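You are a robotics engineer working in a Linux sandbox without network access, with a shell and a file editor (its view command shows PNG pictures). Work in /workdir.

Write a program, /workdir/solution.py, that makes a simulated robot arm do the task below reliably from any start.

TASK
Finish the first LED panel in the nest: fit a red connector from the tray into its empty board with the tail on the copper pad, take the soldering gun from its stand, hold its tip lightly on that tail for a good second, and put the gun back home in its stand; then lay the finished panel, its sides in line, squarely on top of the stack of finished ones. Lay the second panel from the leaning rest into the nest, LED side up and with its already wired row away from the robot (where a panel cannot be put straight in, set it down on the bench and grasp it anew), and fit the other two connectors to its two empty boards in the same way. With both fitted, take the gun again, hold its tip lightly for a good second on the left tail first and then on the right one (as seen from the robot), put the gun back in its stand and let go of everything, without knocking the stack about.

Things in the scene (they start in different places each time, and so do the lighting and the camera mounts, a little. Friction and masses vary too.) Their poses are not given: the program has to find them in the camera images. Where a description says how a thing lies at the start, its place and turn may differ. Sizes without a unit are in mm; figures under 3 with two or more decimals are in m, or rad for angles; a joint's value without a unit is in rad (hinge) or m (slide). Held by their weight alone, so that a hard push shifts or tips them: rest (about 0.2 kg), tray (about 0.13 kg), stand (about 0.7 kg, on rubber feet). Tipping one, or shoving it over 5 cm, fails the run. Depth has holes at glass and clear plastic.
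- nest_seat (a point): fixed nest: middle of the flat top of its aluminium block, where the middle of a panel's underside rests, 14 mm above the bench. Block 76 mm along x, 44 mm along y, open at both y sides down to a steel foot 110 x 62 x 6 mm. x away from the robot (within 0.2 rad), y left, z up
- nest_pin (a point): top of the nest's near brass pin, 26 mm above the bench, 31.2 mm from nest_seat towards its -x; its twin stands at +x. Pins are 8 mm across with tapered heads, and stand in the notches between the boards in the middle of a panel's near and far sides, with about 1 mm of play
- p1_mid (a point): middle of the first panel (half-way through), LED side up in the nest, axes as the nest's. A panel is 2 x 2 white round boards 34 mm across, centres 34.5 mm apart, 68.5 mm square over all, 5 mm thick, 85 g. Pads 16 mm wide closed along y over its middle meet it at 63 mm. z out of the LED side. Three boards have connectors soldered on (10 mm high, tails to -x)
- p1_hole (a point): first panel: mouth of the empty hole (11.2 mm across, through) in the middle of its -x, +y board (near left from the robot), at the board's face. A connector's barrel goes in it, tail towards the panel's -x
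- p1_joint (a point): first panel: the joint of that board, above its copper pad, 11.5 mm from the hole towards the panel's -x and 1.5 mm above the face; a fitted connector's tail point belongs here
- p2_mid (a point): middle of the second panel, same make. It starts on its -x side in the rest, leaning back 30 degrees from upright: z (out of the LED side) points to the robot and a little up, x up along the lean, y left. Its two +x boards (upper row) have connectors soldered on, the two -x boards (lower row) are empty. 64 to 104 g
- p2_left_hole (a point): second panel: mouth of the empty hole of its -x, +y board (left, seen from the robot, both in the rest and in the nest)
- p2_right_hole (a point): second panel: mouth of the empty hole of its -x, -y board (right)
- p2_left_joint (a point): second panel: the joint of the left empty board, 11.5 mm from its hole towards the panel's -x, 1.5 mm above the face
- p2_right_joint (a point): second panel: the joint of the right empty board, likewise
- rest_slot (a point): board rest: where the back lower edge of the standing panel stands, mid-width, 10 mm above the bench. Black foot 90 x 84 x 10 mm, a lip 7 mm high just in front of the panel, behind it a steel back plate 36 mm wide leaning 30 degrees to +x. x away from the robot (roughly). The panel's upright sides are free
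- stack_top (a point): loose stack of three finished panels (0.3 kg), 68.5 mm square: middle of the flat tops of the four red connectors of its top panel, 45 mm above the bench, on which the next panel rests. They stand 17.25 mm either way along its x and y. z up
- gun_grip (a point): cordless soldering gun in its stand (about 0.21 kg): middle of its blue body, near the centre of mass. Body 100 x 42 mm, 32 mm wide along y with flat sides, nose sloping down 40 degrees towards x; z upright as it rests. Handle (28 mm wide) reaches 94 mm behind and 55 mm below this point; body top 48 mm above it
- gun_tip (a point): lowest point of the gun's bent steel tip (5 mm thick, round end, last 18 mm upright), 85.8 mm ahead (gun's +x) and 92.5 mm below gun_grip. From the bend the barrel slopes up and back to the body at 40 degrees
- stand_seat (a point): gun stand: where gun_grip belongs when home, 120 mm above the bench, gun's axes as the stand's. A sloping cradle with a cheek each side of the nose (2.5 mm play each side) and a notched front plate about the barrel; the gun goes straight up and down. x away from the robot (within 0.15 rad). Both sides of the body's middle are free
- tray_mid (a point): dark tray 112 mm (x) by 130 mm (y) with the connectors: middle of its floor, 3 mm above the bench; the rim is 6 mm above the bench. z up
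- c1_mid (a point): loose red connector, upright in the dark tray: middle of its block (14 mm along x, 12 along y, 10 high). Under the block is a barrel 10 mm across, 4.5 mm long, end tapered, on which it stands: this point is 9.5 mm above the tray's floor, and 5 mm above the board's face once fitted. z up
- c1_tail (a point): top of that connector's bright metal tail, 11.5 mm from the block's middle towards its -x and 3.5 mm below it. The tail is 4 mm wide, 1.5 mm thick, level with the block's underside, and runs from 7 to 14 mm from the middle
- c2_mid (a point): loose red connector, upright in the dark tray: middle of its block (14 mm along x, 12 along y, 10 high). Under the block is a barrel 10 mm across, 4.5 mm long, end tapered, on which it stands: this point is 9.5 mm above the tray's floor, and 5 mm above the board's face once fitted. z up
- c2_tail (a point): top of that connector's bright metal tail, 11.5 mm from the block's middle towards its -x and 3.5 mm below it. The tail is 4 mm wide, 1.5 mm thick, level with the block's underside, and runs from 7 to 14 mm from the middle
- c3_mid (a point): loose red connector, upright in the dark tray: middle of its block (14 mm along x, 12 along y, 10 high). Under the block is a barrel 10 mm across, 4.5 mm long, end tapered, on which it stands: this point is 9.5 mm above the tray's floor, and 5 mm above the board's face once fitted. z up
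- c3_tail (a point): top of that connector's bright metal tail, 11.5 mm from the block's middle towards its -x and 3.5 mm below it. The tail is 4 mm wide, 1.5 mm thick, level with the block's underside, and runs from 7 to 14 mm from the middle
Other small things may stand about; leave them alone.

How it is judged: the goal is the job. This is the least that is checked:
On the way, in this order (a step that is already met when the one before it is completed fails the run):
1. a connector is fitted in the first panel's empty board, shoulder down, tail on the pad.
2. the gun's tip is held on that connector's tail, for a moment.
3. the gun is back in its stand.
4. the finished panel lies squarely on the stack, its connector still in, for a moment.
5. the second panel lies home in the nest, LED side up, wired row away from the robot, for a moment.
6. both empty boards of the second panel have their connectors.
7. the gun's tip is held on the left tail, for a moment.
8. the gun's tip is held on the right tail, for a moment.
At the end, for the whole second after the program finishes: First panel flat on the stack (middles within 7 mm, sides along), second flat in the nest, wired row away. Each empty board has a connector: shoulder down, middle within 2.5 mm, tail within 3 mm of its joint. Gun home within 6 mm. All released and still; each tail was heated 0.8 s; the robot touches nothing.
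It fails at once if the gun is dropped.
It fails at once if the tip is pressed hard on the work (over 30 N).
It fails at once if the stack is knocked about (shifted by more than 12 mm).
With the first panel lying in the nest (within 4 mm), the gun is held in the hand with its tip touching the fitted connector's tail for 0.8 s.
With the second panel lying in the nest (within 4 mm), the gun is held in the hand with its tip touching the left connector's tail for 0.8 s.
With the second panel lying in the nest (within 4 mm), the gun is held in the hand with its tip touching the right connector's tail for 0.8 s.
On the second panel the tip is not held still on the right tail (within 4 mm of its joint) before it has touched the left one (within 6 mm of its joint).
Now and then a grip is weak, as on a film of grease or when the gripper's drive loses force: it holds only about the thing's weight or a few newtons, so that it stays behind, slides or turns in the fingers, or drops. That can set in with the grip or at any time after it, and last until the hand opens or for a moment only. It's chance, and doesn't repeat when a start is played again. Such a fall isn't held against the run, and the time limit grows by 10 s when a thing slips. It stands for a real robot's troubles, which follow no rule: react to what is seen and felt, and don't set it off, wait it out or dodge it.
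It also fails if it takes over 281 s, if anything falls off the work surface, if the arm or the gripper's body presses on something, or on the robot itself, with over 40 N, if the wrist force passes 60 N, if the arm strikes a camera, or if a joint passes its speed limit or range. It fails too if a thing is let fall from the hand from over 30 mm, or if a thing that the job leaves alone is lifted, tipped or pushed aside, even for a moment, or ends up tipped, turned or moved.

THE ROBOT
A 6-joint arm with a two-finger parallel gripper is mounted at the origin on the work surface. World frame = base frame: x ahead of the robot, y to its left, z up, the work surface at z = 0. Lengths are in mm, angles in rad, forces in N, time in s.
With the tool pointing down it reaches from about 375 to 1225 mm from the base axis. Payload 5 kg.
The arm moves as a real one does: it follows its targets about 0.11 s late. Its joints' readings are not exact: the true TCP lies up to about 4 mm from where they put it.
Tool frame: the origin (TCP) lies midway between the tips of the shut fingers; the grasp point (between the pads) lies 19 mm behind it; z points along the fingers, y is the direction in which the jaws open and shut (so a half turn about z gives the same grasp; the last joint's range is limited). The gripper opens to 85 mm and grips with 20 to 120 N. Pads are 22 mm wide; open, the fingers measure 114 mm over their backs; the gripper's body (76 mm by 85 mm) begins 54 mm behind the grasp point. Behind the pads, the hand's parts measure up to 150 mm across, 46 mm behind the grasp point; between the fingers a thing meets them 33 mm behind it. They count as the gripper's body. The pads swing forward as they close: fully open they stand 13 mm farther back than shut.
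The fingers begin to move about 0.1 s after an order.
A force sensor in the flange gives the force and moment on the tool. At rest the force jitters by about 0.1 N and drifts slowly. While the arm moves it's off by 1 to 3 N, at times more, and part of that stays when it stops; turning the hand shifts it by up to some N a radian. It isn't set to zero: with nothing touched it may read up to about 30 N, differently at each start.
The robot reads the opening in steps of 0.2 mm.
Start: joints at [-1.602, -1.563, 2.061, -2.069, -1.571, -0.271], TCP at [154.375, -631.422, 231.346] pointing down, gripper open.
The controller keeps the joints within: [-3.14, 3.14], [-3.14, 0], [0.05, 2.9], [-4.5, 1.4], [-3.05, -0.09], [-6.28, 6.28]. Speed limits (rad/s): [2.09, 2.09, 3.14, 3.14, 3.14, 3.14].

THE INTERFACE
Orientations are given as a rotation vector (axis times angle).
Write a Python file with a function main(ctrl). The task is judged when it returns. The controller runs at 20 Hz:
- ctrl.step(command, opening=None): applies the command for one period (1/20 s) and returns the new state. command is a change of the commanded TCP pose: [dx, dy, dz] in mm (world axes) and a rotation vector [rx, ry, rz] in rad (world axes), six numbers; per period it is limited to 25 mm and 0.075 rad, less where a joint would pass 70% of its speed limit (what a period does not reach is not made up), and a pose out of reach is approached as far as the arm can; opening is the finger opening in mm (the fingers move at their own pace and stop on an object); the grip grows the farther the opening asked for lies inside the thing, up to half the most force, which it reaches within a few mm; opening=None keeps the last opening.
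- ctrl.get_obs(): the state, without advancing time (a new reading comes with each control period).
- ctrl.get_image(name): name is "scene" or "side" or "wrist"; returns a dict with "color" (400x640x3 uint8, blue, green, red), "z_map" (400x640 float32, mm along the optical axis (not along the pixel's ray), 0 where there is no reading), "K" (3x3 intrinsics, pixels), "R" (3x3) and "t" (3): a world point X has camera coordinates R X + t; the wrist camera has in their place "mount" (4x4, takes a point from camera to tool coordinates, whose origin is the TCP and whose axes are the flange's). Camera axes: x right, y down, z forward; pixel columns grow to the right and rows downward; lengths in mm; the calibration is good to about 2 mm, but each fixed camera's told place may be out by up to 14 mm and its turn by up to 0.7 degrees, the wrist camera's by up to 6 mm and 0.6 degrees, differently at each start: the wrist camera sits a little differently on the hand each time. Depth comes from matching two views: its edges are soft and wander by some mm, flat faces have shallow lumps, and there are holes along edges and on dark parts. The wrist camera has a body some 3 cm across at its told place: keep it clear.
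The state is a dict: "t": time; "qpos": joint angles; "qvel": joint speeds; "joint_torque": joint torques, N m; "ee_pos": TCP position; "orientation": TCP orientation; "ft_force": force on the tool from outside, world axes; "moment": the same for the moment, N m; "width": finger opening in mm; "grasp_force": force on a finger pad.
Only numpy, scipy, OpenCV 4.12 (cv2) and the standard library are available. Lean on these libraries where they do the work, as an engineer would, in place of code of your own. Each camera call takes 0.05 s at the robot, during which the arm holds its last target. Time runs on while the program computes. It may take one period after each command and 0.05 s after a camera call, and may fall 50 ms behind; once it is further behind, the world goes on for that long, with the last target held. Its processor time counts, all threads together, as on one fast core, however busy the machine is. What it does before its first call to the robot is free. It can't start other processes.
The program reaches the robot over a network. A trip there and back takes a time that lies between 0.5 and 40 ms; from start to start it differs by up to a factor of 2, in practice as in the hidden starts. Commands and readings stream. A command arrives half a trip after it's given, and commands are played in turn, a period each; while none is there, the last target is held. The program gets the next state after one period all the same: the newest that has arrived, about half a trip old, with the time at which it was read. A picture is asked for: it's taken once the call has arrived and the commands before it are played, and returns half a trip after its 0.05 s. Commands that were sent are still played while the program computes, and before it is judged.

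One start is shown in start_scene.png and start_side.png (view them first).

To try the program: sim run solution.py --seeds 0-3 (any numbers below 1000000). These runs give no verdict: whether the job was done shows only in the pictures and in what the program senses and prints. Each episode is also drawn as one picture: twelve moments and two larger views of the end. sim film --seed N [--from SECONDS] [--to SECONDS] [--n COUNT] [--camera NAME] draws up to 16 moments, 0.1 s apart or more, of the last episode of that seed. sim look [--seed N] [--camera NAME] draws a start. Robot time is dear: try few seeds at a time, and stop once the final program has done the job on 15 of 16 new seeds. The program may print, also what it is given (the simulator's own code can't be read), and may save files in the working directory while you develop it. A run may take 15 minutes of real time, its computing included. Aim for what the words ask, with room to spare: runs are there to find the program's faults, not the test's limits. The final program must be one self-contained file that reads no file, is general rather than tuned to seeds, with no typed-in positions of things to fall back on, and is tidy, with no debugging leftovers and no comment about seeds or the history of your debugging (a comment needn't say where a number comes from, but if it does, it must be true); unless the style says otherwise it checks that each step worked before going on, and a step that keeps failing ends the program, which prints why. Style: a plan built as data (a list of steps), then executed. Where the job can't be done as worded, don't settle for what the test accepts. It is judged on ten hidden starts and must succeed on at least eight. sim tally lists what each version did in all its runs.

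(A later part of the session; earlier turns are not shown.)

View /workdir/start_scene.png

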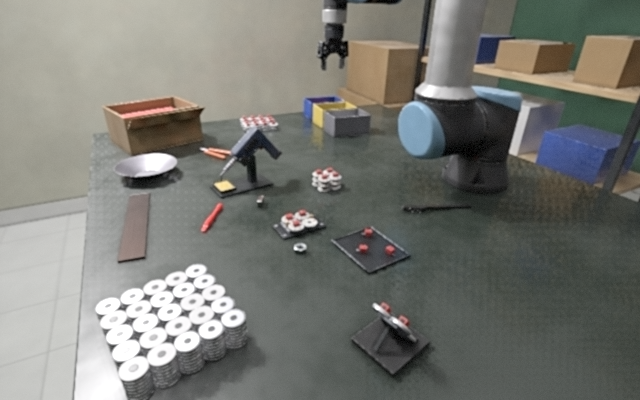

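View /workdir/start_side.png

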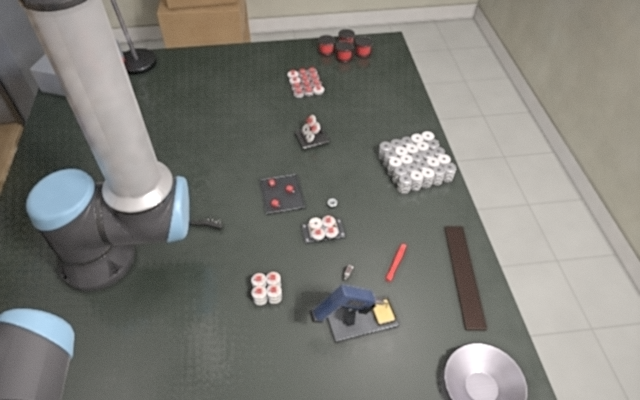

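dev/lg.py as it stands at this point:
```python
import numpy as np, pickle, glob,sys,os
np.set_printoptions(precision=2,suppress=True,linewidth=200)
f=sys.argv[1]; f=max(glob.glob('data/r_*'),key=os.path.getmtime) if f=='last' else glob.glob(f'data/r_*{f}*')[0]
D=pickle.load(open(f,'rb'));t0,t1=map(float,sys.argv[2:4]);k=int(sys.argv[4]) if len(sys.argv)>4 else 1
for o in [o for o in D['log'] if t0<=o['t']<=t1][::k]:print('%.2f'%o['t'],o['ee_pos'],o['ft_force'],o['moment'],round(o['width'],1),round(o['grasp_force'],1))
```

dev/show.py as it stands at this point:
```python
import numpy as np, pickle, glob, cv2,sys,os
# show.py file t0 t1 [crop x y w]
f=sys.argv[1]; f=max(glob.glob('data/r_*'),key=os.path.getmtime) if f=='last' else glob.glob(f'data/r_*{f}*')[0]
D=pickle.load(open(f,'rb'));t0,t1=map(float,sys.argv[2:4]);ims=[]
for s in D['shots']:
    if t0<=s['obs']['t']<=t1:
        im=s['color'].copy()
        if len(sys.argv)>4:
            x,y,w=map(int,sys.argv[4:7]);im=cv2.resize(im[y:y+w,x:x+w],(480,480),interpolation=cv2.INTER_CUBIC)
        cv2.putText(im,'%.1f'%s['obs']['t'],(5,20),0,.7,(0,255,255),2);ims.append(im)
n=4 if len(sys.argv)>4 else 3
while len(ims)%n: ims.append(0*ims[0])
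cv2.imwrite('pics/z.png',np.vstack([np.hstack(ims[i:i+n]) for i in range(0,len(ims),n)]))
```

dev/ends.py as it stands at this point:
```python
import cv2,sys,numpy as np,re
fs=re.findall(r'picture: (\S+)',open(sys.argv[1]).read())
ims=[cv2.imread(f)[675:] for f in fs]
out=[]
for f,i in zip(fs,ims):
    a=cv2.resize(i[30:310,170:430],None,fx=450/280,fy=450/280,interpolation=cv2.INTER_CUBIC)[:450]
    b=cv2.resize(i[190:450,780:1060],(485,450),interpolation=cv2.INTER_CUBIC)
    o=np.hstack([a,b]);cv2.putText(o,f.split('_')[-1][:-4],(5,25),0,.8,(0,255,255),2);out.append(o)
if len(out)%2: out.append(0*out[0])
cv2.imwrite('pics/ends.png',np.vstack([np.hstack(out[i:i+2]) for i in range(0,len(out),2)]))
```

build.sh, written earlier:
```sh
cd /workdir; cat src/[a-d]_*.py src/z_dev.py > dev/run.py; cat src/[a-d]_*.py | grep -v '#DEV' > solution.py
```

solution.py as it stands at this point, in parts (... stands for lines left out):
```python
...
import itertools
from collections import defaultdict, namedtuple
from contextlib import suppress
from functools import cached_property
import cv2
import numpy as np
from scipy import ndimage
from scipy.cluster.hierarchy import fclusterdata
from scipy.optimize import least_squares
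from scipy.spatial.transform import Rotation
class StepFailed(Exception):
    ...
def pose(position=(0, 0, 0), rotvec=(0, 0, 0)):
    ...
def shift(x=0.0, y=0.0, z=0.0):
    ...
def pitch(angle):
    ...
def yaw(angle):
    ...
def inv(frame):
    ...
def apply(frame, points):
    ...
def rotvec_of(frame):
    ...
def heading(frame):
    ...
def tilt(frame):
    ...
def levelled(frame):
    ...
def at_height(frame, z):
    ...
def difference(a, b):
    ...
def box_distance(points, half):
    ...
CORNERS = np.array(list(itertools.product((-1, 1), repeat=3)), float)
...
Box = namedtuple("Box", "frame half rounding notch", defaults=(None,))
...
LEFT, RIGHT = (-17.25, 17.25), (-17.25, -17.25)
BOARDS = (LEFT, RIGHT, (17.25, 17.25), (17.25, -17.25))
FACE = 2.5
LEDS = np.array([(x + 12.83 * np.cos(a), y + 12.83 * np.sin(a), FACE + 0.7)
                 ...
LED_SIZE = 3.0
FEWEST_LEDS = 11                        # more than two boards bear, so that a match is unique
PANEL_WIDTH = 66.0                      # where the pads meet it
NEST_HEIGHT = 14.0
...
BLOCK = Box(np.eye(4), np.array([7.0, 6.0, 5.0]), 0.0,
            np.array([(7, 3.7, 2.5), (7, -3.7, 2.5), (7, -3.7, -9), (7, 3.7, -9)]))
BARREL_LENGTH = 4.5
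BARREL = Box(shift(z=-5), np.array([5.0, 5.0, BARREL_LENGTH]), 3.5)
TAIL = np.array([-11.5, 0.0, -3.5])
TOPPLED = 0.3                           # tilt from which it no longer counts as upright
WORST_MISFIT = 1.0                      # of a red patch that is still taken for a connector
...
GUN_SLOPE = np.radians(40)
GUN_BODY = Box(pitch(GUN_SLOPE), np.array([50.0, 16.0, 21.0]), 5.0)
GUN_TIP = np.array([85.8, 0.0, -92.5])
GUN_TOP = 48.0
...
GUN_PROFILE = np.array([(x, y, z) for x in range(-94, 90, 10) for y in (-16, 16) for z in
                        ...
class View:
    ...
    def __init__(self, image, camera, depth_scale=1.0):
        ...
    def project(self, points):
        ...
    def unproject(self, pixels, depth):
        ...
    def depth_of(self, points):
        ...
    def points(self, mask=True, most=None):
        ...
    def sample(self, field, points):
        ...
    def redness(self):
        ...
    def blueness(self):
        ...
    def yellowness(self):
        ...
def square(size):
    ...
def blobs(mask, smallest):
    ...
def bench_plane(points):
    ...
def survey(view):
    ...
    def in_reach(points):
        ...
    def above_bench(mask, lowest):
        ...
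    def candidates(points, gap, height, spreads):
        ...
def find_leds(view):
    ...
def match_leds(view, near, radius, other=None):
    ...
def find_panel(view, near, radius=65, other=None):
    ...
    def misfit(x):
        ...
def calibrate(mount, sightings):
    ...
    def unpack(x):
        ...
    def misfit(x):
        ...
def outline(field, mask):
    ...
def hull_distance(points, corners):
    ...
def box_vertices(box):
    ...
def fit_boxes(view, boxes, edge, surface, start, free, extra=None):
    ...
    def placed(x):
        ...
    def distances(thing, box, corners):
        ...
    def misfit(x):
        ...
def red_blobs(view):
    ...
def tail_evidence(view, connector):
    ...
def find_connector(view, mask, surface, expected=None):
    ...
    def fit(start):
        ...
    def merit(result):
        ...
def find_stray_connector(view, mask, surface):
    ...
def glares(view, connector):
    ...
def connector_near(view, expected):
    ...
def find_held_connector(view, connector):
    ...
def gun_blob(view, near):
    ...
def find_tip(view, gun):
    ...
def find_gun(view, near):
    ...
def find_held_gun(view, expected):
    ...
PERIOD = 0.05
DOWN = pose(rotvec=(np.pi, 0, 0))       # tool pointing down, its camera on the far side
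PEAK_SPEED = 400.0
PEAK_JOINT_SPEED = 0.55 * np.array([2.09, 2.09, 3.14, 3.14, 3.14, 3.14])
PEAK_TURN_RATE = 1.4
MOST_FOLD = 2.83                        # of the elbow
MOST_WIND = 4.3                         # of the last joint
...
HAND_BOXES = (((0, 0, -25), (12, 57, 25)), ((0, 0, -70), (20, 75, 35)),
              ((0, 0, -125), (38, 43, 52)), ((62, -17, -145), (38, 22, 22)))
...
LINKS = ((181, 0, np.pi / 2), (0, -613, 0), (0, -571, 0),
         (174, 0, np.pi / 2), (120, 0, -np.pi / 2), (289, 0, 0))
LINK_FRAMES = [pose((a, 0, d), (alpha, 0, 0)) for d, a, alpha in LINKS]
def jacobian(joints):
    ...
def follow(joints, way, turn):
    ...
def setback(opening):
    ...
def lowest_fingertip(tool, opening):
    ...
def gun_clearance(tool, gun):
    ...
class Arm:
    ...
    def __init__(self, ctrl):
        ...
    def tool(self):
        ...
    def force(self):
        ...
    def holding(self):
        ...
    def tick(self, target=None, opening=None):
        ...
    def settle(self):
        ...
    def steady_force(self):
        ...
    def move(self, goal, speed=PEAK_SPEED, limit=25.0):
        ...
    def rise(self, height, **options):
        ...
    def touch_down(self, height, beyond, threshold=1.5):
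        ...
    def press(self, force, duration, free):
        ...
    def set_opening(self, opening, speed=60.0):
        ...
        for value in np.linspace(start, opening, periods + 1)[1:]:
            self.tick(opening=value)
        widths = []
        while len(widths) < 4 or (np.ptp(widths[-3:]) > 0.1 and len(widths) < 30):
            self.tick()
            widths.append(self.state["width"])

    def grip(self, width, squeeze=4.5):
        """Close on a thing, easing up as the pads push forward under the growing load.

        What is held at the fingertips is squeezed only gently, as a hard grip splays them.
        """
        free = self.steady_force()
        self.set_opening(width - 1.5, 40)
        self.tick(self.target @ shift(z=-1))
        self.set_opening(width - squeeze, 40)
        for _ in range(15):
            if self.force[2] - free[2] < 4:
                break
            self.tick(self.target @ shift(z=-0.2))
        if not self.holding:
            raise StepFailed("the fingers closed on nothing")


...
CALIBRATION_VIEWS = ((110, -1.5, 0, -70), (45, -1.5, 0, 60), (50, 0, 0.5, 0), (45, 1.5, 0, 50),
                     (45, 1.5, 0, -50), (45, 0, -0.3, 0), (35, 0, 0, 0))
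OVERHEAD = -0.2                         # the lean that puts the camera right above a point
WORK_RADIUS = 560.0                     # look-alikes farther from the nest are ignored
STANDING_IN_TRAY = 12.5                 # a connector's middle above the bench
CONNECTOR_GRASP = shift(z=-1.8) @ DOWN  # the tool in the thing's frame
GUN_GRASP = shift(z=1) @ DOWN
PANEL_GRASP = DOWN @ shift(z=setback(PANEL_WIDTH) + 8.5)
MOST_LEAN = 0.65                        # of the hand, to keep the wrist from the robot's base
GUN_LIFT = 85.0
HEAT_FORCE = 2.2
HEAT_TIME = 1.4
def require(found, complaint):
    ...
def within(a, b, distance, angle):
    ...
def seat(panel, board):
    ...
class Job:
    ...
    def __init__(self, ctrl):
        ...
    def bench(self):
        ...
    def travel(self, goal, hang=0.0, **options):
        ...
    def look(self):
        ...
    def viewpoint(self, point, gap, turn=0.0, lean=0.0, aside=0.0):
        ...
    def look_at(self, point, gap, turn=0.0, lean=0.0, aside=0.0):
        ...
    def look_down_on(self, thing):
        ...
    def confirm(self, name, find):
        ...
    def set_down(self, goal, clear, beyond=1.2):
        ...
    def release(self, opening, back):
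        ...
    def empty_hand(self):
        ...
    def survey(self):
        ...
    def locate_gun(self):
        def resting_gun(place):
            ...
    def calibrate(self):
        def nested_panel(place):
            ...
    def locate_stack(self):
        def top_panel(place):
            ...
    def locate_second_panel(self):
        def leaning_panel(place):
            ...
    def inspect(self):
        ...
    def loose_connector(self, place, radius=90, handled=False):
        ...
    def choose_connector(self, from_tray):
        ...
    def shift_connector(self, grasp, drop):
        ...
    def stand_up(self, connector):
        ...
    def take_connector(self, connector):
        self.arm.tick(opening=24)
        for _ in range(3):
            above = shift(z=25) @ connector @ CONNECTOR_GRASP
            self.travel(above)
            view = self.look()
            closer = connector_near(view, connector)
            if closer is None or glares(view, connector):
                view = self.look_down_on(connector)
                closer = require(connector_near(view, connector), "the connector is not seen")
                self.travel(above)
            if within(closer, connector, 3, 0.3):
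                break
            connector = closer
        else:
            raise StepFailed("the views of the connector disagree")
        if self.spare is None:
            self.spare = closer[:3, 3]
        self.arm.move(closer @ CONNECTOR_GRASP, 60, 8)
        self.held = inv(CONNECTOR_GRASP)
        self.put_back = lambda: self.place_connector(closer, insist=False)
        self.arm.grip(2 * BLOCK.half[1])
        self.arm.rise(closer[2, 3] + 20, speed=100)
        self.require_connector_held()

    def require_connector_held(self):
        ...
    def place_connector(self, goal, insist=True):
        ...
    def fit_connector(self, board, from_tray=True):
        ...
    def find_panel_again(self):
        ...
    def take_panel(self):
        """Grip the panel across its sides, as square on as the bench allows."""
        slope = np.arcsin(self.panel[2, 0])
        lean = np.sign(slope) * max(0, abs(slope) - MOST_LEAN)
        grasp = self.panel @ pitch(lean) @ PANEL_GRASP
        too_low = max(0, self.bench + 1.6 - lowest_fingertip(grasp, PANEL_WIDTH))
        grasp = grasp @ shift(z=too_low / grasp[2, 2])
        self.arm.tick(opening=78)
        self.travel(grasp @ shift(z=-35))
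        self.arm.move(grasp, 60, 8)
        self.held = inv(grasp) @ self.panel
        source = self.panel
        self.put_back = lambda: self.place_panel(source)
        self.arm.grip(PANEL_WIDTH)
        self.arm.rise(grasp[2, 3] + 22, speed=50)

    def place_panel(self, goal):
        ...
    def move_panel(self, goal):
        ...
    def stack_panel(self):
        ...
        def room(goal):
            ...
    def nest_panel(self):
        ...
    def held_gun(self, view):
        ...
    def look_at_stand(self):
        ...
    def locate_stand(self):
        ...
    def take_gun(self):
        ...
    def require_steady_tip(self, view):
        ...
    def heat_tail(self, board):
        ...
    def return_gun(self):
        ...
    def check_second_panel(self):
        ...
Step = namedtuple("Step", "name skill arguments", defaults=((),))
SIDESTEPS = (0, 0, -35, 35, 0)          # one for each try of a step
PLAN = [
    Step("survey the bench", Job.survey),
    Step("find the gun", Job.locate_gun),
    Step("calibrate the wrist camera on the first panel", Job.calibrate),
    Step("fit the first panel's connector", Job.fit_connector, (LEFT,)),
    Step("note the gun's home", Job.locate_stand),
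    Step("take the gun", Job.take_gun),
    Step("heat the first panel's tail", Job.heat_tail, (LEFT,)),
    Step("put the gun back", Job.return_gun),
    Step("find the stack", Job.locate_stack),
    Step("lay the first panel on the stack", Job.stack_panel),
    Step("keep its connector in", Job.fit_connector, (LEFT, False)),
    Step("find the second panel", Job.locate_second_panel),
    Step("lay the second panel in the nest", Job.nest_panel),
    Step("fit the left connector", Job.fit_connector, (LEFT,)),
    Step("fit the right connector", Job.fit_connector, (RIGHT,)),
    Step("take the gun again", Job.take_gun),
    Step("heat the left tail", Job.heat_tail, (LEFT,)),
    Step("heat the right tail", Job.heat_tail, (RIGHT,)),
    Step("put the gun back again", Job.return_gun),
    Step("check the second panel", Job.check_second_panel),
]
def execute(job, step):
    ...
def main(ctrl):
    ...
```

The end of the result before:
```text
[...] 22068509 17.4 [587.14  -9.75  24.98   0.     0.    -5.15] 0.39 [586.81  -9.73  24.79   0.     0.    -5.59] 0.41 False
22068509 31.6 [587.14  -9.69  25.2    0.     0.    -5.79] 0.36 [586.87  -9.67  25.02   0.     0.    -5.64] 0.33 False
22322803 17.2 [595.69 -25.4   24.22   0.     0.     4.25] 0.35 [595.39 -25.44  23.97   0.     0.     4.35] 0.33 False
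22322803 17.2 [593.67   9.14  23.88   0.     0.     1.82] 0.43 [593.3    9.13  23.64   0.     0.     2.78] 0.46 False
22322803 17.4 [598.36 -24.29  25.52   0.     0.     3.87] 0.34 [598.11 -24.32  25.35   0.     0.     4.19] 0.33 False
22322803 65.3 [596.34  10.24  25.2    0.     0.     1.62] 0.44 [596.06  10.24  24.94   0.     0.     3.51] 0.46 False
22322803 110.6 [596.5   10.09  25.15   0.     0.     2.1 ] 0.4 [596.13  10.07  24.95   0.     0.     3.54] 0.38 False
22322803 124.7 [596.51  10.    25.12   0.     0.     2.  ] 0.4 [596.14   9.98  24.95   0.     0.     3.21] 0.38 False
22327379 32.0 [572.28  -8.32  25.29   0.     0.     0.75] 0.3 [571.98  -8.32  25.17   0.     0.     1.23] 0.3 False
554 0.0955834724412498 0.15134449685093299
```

```bash
cd /workdir && sim run dev/run.py --seeds 106 > logs/d.txt 2>&1; grep -E "^seed|peaks|try [0-9]|Stopped|Job done|GLARE|close|fitted|set_down| held \[|placed|touch|GRIP|Trace|Error" logs/d.txt | cut -c1-150; sim tally | tail -2
```

```text
seed 106: ran (172.63 s, 1.06 s of it while the program computed)
  peaks (forces smoothed over 0.04 s; joint_speed as a share of its limit): {'wrist_N': 4.59, 'joint_speed': 0.53}
      22.6 [24.0 0N] close [0.4, -0.1, -0.1, 0.0, 0.0, -1.4]
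      28.1 [9.3 59N] held [0.5, 0.0, -0.2, 0.0, -2.1, 0.0]
      30.5 [9.3 59N] set_down True 0.5
      33.0 [19.1 0N]   fitted (-17.25, 17.25) [-0.2, 0.2, 0.3, 0.0, 0.0, 0.6] 0.37
      47.8 [31.1 61N] touch True 0.7
      60.1 [31.1 61N] set_down True -0.17
      66.2 [55.9 0N]   fitted (-17.25, 17.25) [-0.3, 0.2, 0.2, 0.0, 0.0, 0.5] 0.37
      73.2 [62.2 33N] held [0.0, -0.1, -1.2, -0.2, -0.1, 0.3]
      76.0 [62.2 33N] set_down True -0.09
      78.2 [75.9 0N]   fitted (-17.25, 17.25) [-0.3, 0.2, 0.1, 0.0, 0.0, 1.0] 0.39
      78.2 [75.9 0N] placed [-0.4, -0.1, 0.0, 0.0, 0.0, -0.3]
      78.4 [75.9 0N]   fitted (-17.25, 17.25) [-0.3, 0.2, 0.3, 0.0, 0.0, 1.0] 0.38
      89.5 [61.9 28N] held [-1.6, -0.0, -8.2, 0.0, 19.2, 0.1]
      91.2 [61.9 28N] held [-0.0, 0.0, -0.0, 0.0, 0.2, 0.0]
      95.4 [61.9 29N] set_down True -0.06
      98.1 [75.9 0N] placed [-0.6, -0.2, -0.0, 0.0, 0.0, 0.0]
     102.6 [24.0 0N] GLARE connector
     105.5 [24.0 0N] close [-0.2, -0.3, 0.3, 0.0, 0.0, -1.1]
     110.1 [8.7 58N] held [0.6, 0.0, -3.1, -0.0, -0.7, -0.0]
     112.6 [8.7 58N] set_down True 0.39
     115.1 [19.1 0N]   fitted (-17.25, 17.25) [-0.4, 0.3, 0.2, 0.0, 0.0, 0.5] 0.38
     115.3 [19.1 0N]   fitted (-17.25, 17.25) [-0.4, 0.3, 0.3, 0.0, 0.0, 0.7] 0.36
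     120.3 [24.0 0N] GLARE connector
     123.1 [24.0 0N] close [-0.2, -0.2, 0.0, 0.0, 0.0, 1.9]
     128.3 [9.3 59N] held [0.5, 0.0, -0.7, -0.0, 0.6, 0.0]
     130.5 [9.3 59N] set_down True 0.98
     132.2 [19.1 0N]   fitted (-17.25, -17.25) [-0.0, -0.0, 0.3, 0.0, 0.0, -1.0] 0.41
     132.2 [19.1 0N]   fitted (-17.25, 17.25) [-0.4, 0.3, 0.3, 0.0, 0.0, 0.3] 0.37
     147.2 [31.1 61N] touch True 0.6
     154.1 [31.1 61N] touch True 0.6
     166.1 [31.1 61N] set_down True -0.02
     170.8 [55.9 0N]   fitted (-17.25, -17.25) [-0.0, 0.1, 0.5, 0.0, 0.0, -1.3] 0.46
     170.8 [55.9 0N]   fitted (-17.25, 17.25) [-0.4, 0.4, 0.2, 0.0, 0.0, 0.2] 0.35
     171.0 [55.9 0N]   fitted (-17.25, -17.25) [-0.1, 0.0, 0.3, 0.0, 0.0, -1.0] 0.44
     171.0 [55.9 0N]   fitted (-17.25, 17.25) [-0.4, 0.4, 0.1, 0.0, 0.0, 0.4] 0.36
    Job done after 171.0 s.
    GRIPLOSS [(109.3, 11.8)]
seed 106 drawn, picture: /workdir/pics/film_54_106.png
version 22, dev/run.py: 1 runs, on seeds 106; peak wrist force 5 N, highest fall 0 mm, largest shift of a thing to be left alone 4 mm
The program as it stands hasn't run.
```

```bash
cd /workdir && python3 dev/lg.py last 83.2 85.8 1; echo; python3 dev/lg.py last 23.2 24.8 1;  echo; python3 dev/lg.py last 108.9 109.9 1; python3 dev/show.py last 80 92
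```

View /workdir/pics/z.png

```text
83.24 [651.67 284.17  34.78] [-0.83 -3.97  0.71] [0.16 1.24 0.04] 77.9 0.0
83.29 [653.2  283.82  32.7 ] [-0.75 -3.49  0.63] [0.16 1.24 0.04] 77.9 0.0
83.34 [654.4  283.53  31.04] [-1.13 -4.38  0.05] [0.15 1.25 0.04] 77.9 0.0
83.39 [655.16 283.35  29.96] [-1.41 -4.02 -0.1 ] [0.16 1.25 0.03] 77.9 0.0
83.44 [655.55 283.26  29.42] [-1.23 -4.44  0.38] [0.15 1.24 0.04] 77.9 0.0
83.49 [655.72 283.23  29.21] [-1.51 -4.04  0.35] [0.16 1.24 0.04] 77.9 0.0
83.54 [655.79 283.22  29.14] [-1.34 -4.13  0.28] [0.16 1.24 0.05] 77.9 0.0
83.59 [655.82 283.22  29.13] [-1.56 -4.11  0.31] [0.16 1.25 0.04] 77.9 0.0
83.64 [655.83 283.22  29.14] [-1.5  -4.01  0.4 ] [0.16 1.25 0.04] 77.9 0.0
83.69 [655.83 283.24  29.14] [-1.26 -4.18  0.21] [0.16 1.25 0.04] 77.9 0.0
83.74 [655.83 283.24  29.15] [-1.5  -3.94  0.49] [0.16 1.25 0.04] 77.9 0.0
83.79 [655.83 283.24  29.15] [-1.31 -3.93  0.36] [0.16 1.25 0.04] 77.9 0.0
83.84 [655.84 283.24  29.15] [-1.63 -3.88  0.33] [0.16 1.25 0.04] 77.9 0.0
83.89 [655.84 283.24  29.15] [-1.6  -3.91  0.27] [0.17 1.25 0.04] 76.1 0.0
83.94 [655.83 283.24  29.15] [-1.49 -3.91  0.36] [0.15 1.25 0.03] 74.4 0.0
83.99 [655.84 283.24  29.15] [-1.31 -3.93  0.46] [0.16 1.25 0.04] 72.4 0.0
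84.04 [655.84 283.24  29.15] [-1.43 -3.95  0.25] [0.16 1.25 0.04] 70.6 0.0
84.09 [655.84 283.24  29.15] [-1.49 -3.97  0.28] [0.16 1.25 0.03] 68.6 0.0
84.14 [655.84 283.24  29.16] [-1.95 -3.59  1.25] [0.2  1.22 0.07] 66.6 0.7
84.19 [655.9  283.26  29.27] [-2.69 -3.5   4.87] [0.06 0.77 0.01] 65.0 14.1
84.24 [655.98 283.27  29.37] [-2.56 -3.75  3.7 ] [0.07 0.95 0.  ] 64.8 15.3
84.29 [655.97 283.28  29.37] [-2.5  -3.79  3.61] [0.08 0.94 0.01] 64.8 15.3
84.34 [655.97 283.28  29.38] [-2.63 -3.6   3.49] [0.08 0.95 0.  ] 64.8 15.3
84.39 [655.97 283.28  29.38] [-2.25 -3.62  3.15] [0.08 0.93 0.02] 64.8 15.3
84.44 [655.81 283.37  29.52] [-0.46 -3.8   0.83] [0.14 0.96 0.06] 64.8 15.2
84.49 [655.53 283.37  29.73] [-0.76 -3.91 -0.13] [0.17 1.21 0.06] 64.8 15.1
84.54 [655.36 283.38  29.87] [-1.38 -3.33  1.22] [0.16 1.18 0.05] 63.7 30.7
84.59 [655.33 283.39  30.  ] [-1.45 -3.76  2.55] [0.11 1.01 0.03] 62.6 49.7
84.64 [655.32 283.4   30.06] [-1.24 -3.86  1.9 ] [0.13 1.07 0.04] 62.4 50.0
84.69 [655.32 283.4   30.06] [-1.17 -3.78  1.73] [0.14 1.05 0.05] 62.4 50.0
84.74 [655.25 283.39  29.98] [-0.94 -4.03  0.35] [0.17 1.23 0.03] 62.2 47.3
84.79 [655.23 283.38  29.96] [-1.34 -3.76  0.29] [0.18 1.28 0.05] 62.2 47.8
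84.84 [655.22 283.38  29.95] [-0.41 -3.57 -0.74] [0.2  1.26 0.05] 62.4 42.7
84.89 [655.25 283.37  29.95] [-0.61 -3.9   0.22] [0.14 1.14 0.04] 63.5 29.1
84.94 [655.27 283.37  29.97] [-0.55 -4.12  0.36] [0.14 1.14 0.03] 63.5 27.6
84.99 [655.27 283.37  29.98] [-0.41 -4.1   0.33] [0.14 1.15 0.04] 63.5 27.4
85.04 [655.28 283.37  29.98] [-0.45 -3.96  0.12] [0.13 1.14 0.03] 63.5 27.3
85.09 [655.27 283.37  30.05] [-0.12 -4.05  0.04] [0.17 1.13 0.06] 63.5 27.2
85.14 [655.22 283.36  30.36] [-0.39 -3.63 -0.75] [0.2  1.32 0.05] 63.5 26.6
85.19 [655.15 283.34  31.27] [-0.7  -4.12 -1.51] [0.2  1.39 0.04] 63.5 25.4
85.24 [655.13 283.33  32.85] [-1.03 -4.41 -1.21] [0.19 1.38 0.04] 63.5 23.8
85.29 [655.14 283.33  34.9 ] [-0.35 -4.47 -1.06] [0.18 1.35 0.04] 63.5 21.6
85.34 [655.15 283.35  37.15] [-1.1  -4.91 -0.64] [0.2  1.44 0.04] 63.5 19.2
85.39 [655.15 283.36  39.49] [-0.52 -4.33 -1.14] [0.19 1.4  0.06] 63.5 18.8
85.44 [655.16 283.36  41.84] [-1.09 -4.13 -0.39] [0.19 1.41 0.04] 62.6 25.8
85.49 [655.17 283.36  44.21] [-1.16 -4.1  -0.17] [0.19 1.41 0.05] 62.4 27.0
85.54 [655.18 283.37  46.5 ] [-0.99 -4.28 -0.39] [0.18 1.38 0.05] 62.2 27.2
85.59 [655.21 283.38  48.51] [-1.06 -4.91 -0.58] [0.16 1.37 0.04] 61.9 28.2
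85.64 [655.24 283.39  49.92] [-0.89 -4.77 -0.54] [0.17 1.36 0.05] 61.9 28.2
85.69 [655.23 283.39  50.76] [-0.87 -4.49 -1.01] [0.18 1.36 0.05] 61.9 28.2
85.74 [655.18 283.36  51.63] [-0.81 -4.52 -1.26] [0.2  1.42 0.05] 61.9 28.2
85.79 [655.09 283.32  53.43] [-0.76 -4.12 -1.15] [0.21 1.49 0.04] 61.9 28.2

23.20 [469.23 192.44  18.61] [ 3.43 -7.1   2.15] [-0.12 -0.11 -0.14] 24.0 0.0
23.25 [469.17 192.46  16.1 ] [ 3.02 -7.22  2.46] [-0.13 -0.12 -0.13] 24.0 0.0
23.30 [469.11 192.48  14.16] [ 2.58 -7.15  1.16] [-0.12 -0.09 -0.13] 24.0 0.0
23.35 [469.05 192.48  12.86] [ 2.53 -7.08  3.02] [-0.13 -0.11 -0.13] 24.0 0.0
23.40 [469.03 192.49  12.21] [ 3.05 -7.35  2.54] [-0.13 -0.11 -0.13] 24.0 0.0
23.45 [469.06 192.5   11.95] [ 3.32 -7.22  2.49] [-0.13 -0.12 -0.13] 24.0 0.0
23.50 [469.09 192.5   11.86] [ 3.52 -7.22  2.29] [-0.13 -0.12 -0.13] 24.0 0.0
23.55 [469.11 192.51  11.84] [ 3.32 -7.32  2.5 ] [-0.14 -0.11 -0.13] 24.0 0.0
23.60 [469.12 192.51  11.84] [ 3.44 -7.14  2.4 ] [-0.14 -0.12 -0.14] 24.0 0.0
23.65 [469.13 192.51  11.84] [ 3.26 -7.19  2.34] [-0.13 -0.13 -0.13] 24.0 0.0
23.70 [469.13 192.51  11.85] [ 3.24 -7.09  2.6 ] [-0.13 -0.12 -0.13] 24.0 0.0
23.75 [469.14 192.51  11.85] [ 3.26 -7.23  2.35] [-0.13 -0.12 -0.14] 24.0 0.0
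23.80 [469.14 192.51  11.85] [ 3.51 -7.18  2.7 ] [-0.14 -0.11 -0.14] 24.0 0.0
23.85 [469.14 192.51  11.85] [ 3.38 -7.46  2.56] [-0.13 -0.12 -0.14] 22.2 0.0
23.90 [469.14 192.51  11.85] [ 3.32 -7.1   2.67] [-0.14 -0.13 -0.13] 20.4 0.0
23.95 [469.14 192.51  11.85] [ 3.36 -7.21  2.82] [-0.13 -0.12 -0.14] 18.4 0.0
24.00 [469.13 192.51  11.85] [ 3.38 -7.26  2.49] [-0.14 -0.12 -0.13] 16.4 0.0
24.05 [469.14 192.51  11.85] [ 3.28 -7.16  2.5 ] [-0.14 -0.12 -0.13] 14.7 0.0
24.10 [469.14 192.51  11.85] [ 3.35 -7.14  2.27] [-0.13 -0.12 -0.14] 12.7 0.0
24.15 [469.17 192.51  11.87] [ 2.97 -7.46  5.08] [-0.14 -0.   -0.13] 11.1 21.2
24.20 [469.23 192.52  11.91] [ 2.88 -7.4   3.82] [-0.13 -0.04 -0.13] 11.1 23.1
24.25 [469.22 192.52  11.91] [ 2.97 -7.25  3.84] [-0.14 -0.05 -0.14] 11.1 23.1
24.30 [469.22 192.52  11.91] [ 3.04 -7.28  3.95] [-0.11 -0.06 -0.14] 11.1 23.1
24.35 [469.13 192.51  12.08] [ 2.86 -7.25  2.03] [-0.13 -0.1  -0.14] 11.1 23.0
24.40 [469.12 192.51  12.46] [ 2.76 -7.88  2.43] [-0.14 -0.11 -0.14] 11.1 23.0
24.45 [469.16 192.51  12.7 ] [ 3.08 -7.71  2.05] [-0.14 -0.1  -0.15] 10.0 44.7
24.50 [469.16 192.52  12.8 ] [ 3.02 -7.86  1.82] [-0.14 -0.09 -0.15] 9.3 59.0
24.55 [469.15 192.51  12.83] [ 2.84 -7.65  1.63] [-0.14 -0.09 -0.14] 9.3 59.0
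24.60 [469.14 192.51  12.84] [ 2.84 -7.58  1.8 ] [-0.13 -0.11 -0.14] 9.3 59.0
24.65 [469.14 192.51  12.85] [ 3.16 -7.57  1.79] [-0.13 -0.11 -0.14] 9.3 59.0
24.70 [469.1  192.51  12.97] [ 2.72 -7.4   1.54] [-0.13 -0.09 -0.15] 9.3 59.0
24.75 [469.04 192.5   13.63] [ 2.3  -6.97  1.55] [-0.12 -0.09 -0.14] 9.3 59.0
24.80 [468.97 192.49  15.32] [ 2.83 -6.31  0.84] [-0.12 -0.1  -0.13] 9.3 59.0

108.94 [547.96 108.24  49.01] [-1.22 -2.69  2.5 ] [-0.03  0.03  0.07] 9.3 58.8
108.99 [551.62  99.76  49.  ] [-0.43 -1.43  1.99] [-0.02  0.03  0.06] 9.3 58.8
109.04 [555.3   91.27  49.  ] [-0.64 -1.48  1.71] [-0.02  0.03  0.07] 9.3 58.8
109.09 [558.96  82.78  49.  ] [-0.3  -2.08  1.07] [-0.03  0.03  0.07] 9.3 58.8
109.14 [562.62  74.29  49.  ] [-1.06 -2.09  1.15] [-0.03  0.04  0.07] 9.3 58.8
109.19 [566.31  65.79  49.01] [-0.63 -3.76  1.38] [-0.04  0.04  0.1 ] 9.3 58.8
109.24 [569.97  57.32  49.01] [-0.47 -4.27  1.07] [-0.05  0.04  0.08] 9.3 58.8
109.29 [573.59  48.93  49.01] [-2.22 -3.87  1.16] [-0.06  0.04  0.08] 9.3 58.8
109.34 [577.11  40.8   49.01] [-1.38 -2.94  1.58] [-0.1   0.04  0.09] 11.5 11.8
109.39 [580.41  33.15  49.02] [ 1.36 -4.35  1.61] [-0.12  0.03  0.1 ] 12.0 1.5
109.44 [583.38  26.27  49.02] [-0.47 -4.55  1.6 ] [-0.15  0.02  0.1 ] 12.0 0.9
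109.49 [585.91  20.39  49.03] [-0.16 -4.88  2.87] [-0.17  0.01  0.11] 8.9 56.9
109.54 [587.93  15.67  49.02] [-0.28 -5.26  2.83] [-0.17  0.02  0.11] 8.7 58.1
109.59 [589.45  12.16  49.03] [-1.03 -4.88  2.29] [-0.16  0.02  0.1 ] 8.7 58.1
109.64 [590.44   9.79  49.02] [-0.72 -5.38  1.7 ] [-0.15  0.02  0.1 ] 8.7 58.1
109.69 [591.03   8.36  49.01] [-0.54 -5.11  2.3 ] [-0.15  0.04  0.12] 8.7 58.1
109.74 [591.34   7.6   48.99] [-1.21 -4.82  1.79] [-0.11  0.04  0.1 ] 8.7 58.1
109.79 [591.53   7.26  48.7 ] [-1.38 -4.3   1.97] [-0.09  0.05  0.1 ] 8.7 58.1
109.84 [591.66   7.12  47.56] [-0.98 -4.28  2.95] [-0.09  0.04  0.1 ] 8.7 58.1
109.89 [591.63   7.08  45.75] [-1.02 -4.53  1.9 ] [-0.08  0.04  0.11] 8.7 58.1
```

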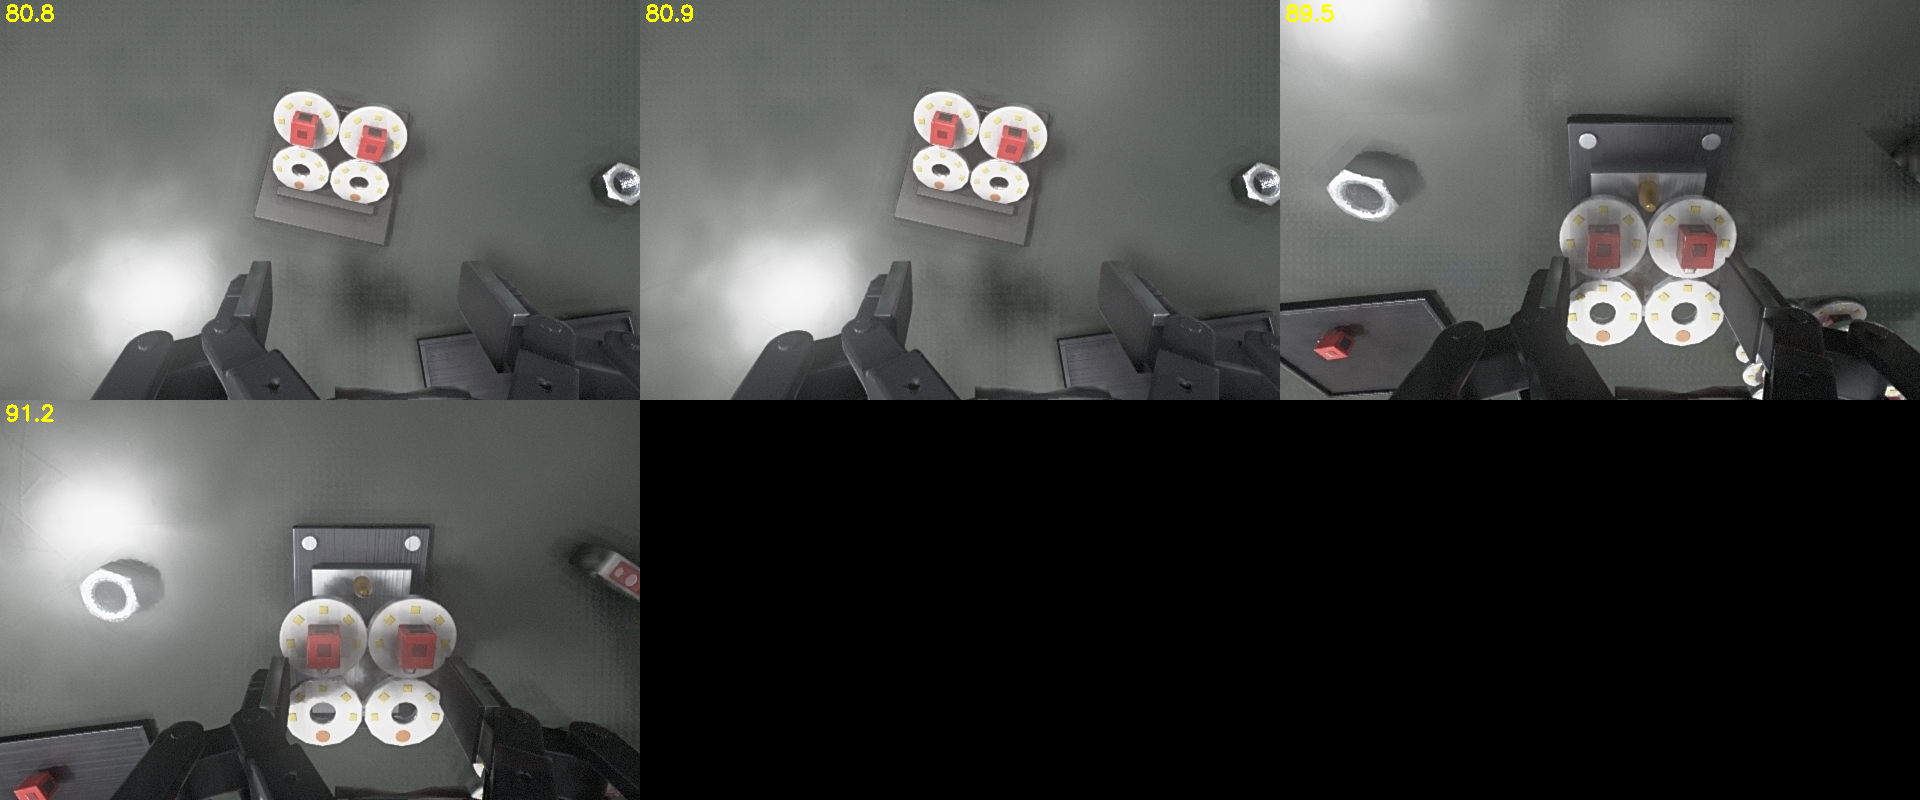

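```bash
cd /workdir && python3 - <<'E'
exec(open('dev/ed.py').read())
sub('src/c_arm.py',
('''    def grip(self, width, squeeze=4.5):''','''    def grip(self, width, squeeze):'''),
("What is held at the fingertips is squeezed only gently, as a hard grip splays them.","The fingers are sent `squeeze` past its width.  A hard grip splays their tips."))
sub('src/d_job.py',
("self.arm.grip(PANEL_WIDTH)","self.arm.grip(PANEL_WIDTH, squeeze=4.5)"),
("self.arm.grip(2 * BLOCK.half[1])","self.arm.grip(2 * BLOCK.half[1], squeeze=2.2)"))
E
sh build.sh; grep -n "\.grip(" solution.py; awk 'length>100' solution.py; grep -n -i -E "DEV|self\.log|seed" solution.py; md5sum solution.py
sim run solution.py --seeds 200-203 > logs/g1.txt 2>&1; grep -v ": done" logs/g1.txt | cut -c1-200; sim tally | tail -1; python3 dev/ends.py logs/g1.txt
```

View /workdir/pics/ends.png

```text
1060:        self.arm.grip(2 * BLOCK.half[0], squeeze=6)
1122:        self.arm.grip(2 * BLOCK.half[1], squeeze=2.2)
1190:        self.arm.grip(PANEL_WIDTH, squeeze=4.5)
1256:        self.arm.grip(2 * GUN_BODY.half[1], squeeze=8)
427ad61273453a9b5b4bddc34c8be8c5  solution.py
seed 200: ran (165.67 s, 0.82 s of it while the program computed)
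  peaks (forces smoothed over 0.04 s; joint_speed as a share of its limit): {'wrist_N': 5.01, 'joint_speed': 0.53}
  printed:
    Job done after 164.2 s.
seed 201: ran (162.67 s, 0.97 s of it while the program computed)
  peaks (forces smoothed over 0.04 s; joint_speed as a share of its limit): {'wrist_N': 5.16, 'joint_speed': 0.53}
  printed:
    Job done after 161.2 s.
seed 202: ran (162.88 s, 1.19 s of it while the program computed)
  peaks (forces smoothed over 0.04 s; joint_speed as a share of its limit): {'wrist_N': 5.4, 'joint_speed': 0.53}
  printed:
    Job done after 161.4 s.
seed 203: ran (175.45 s, 1.02 s of it while the program computed)
  peaks (forces smoothed over 0.04 s; joint_speed as a share of its limit): {'wrist_N': 5.3, 'joint_speed': 0.53}
  printed:
    131.9 s: take the gun again, try 1: the gun slips in the fingers
    Job done after 173.9 s.
seed 200 drawn, picture: /workdir/pics/film_58_200.png
seed 201 drawn, picture: /workdir/pics/film_58_201.png
seed 202 drawn, picture: /workdir/pics/film_58_202.png
seed 203 drawn, picture: /workdir/pics/film_58_203.png
4 run
version 23, solution.py as it stands: 4 runs, on seeds 200-203; peak wrist force 5 N, highest fall 0 mm, largest shift of a thing to be left alone 0 mm
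```

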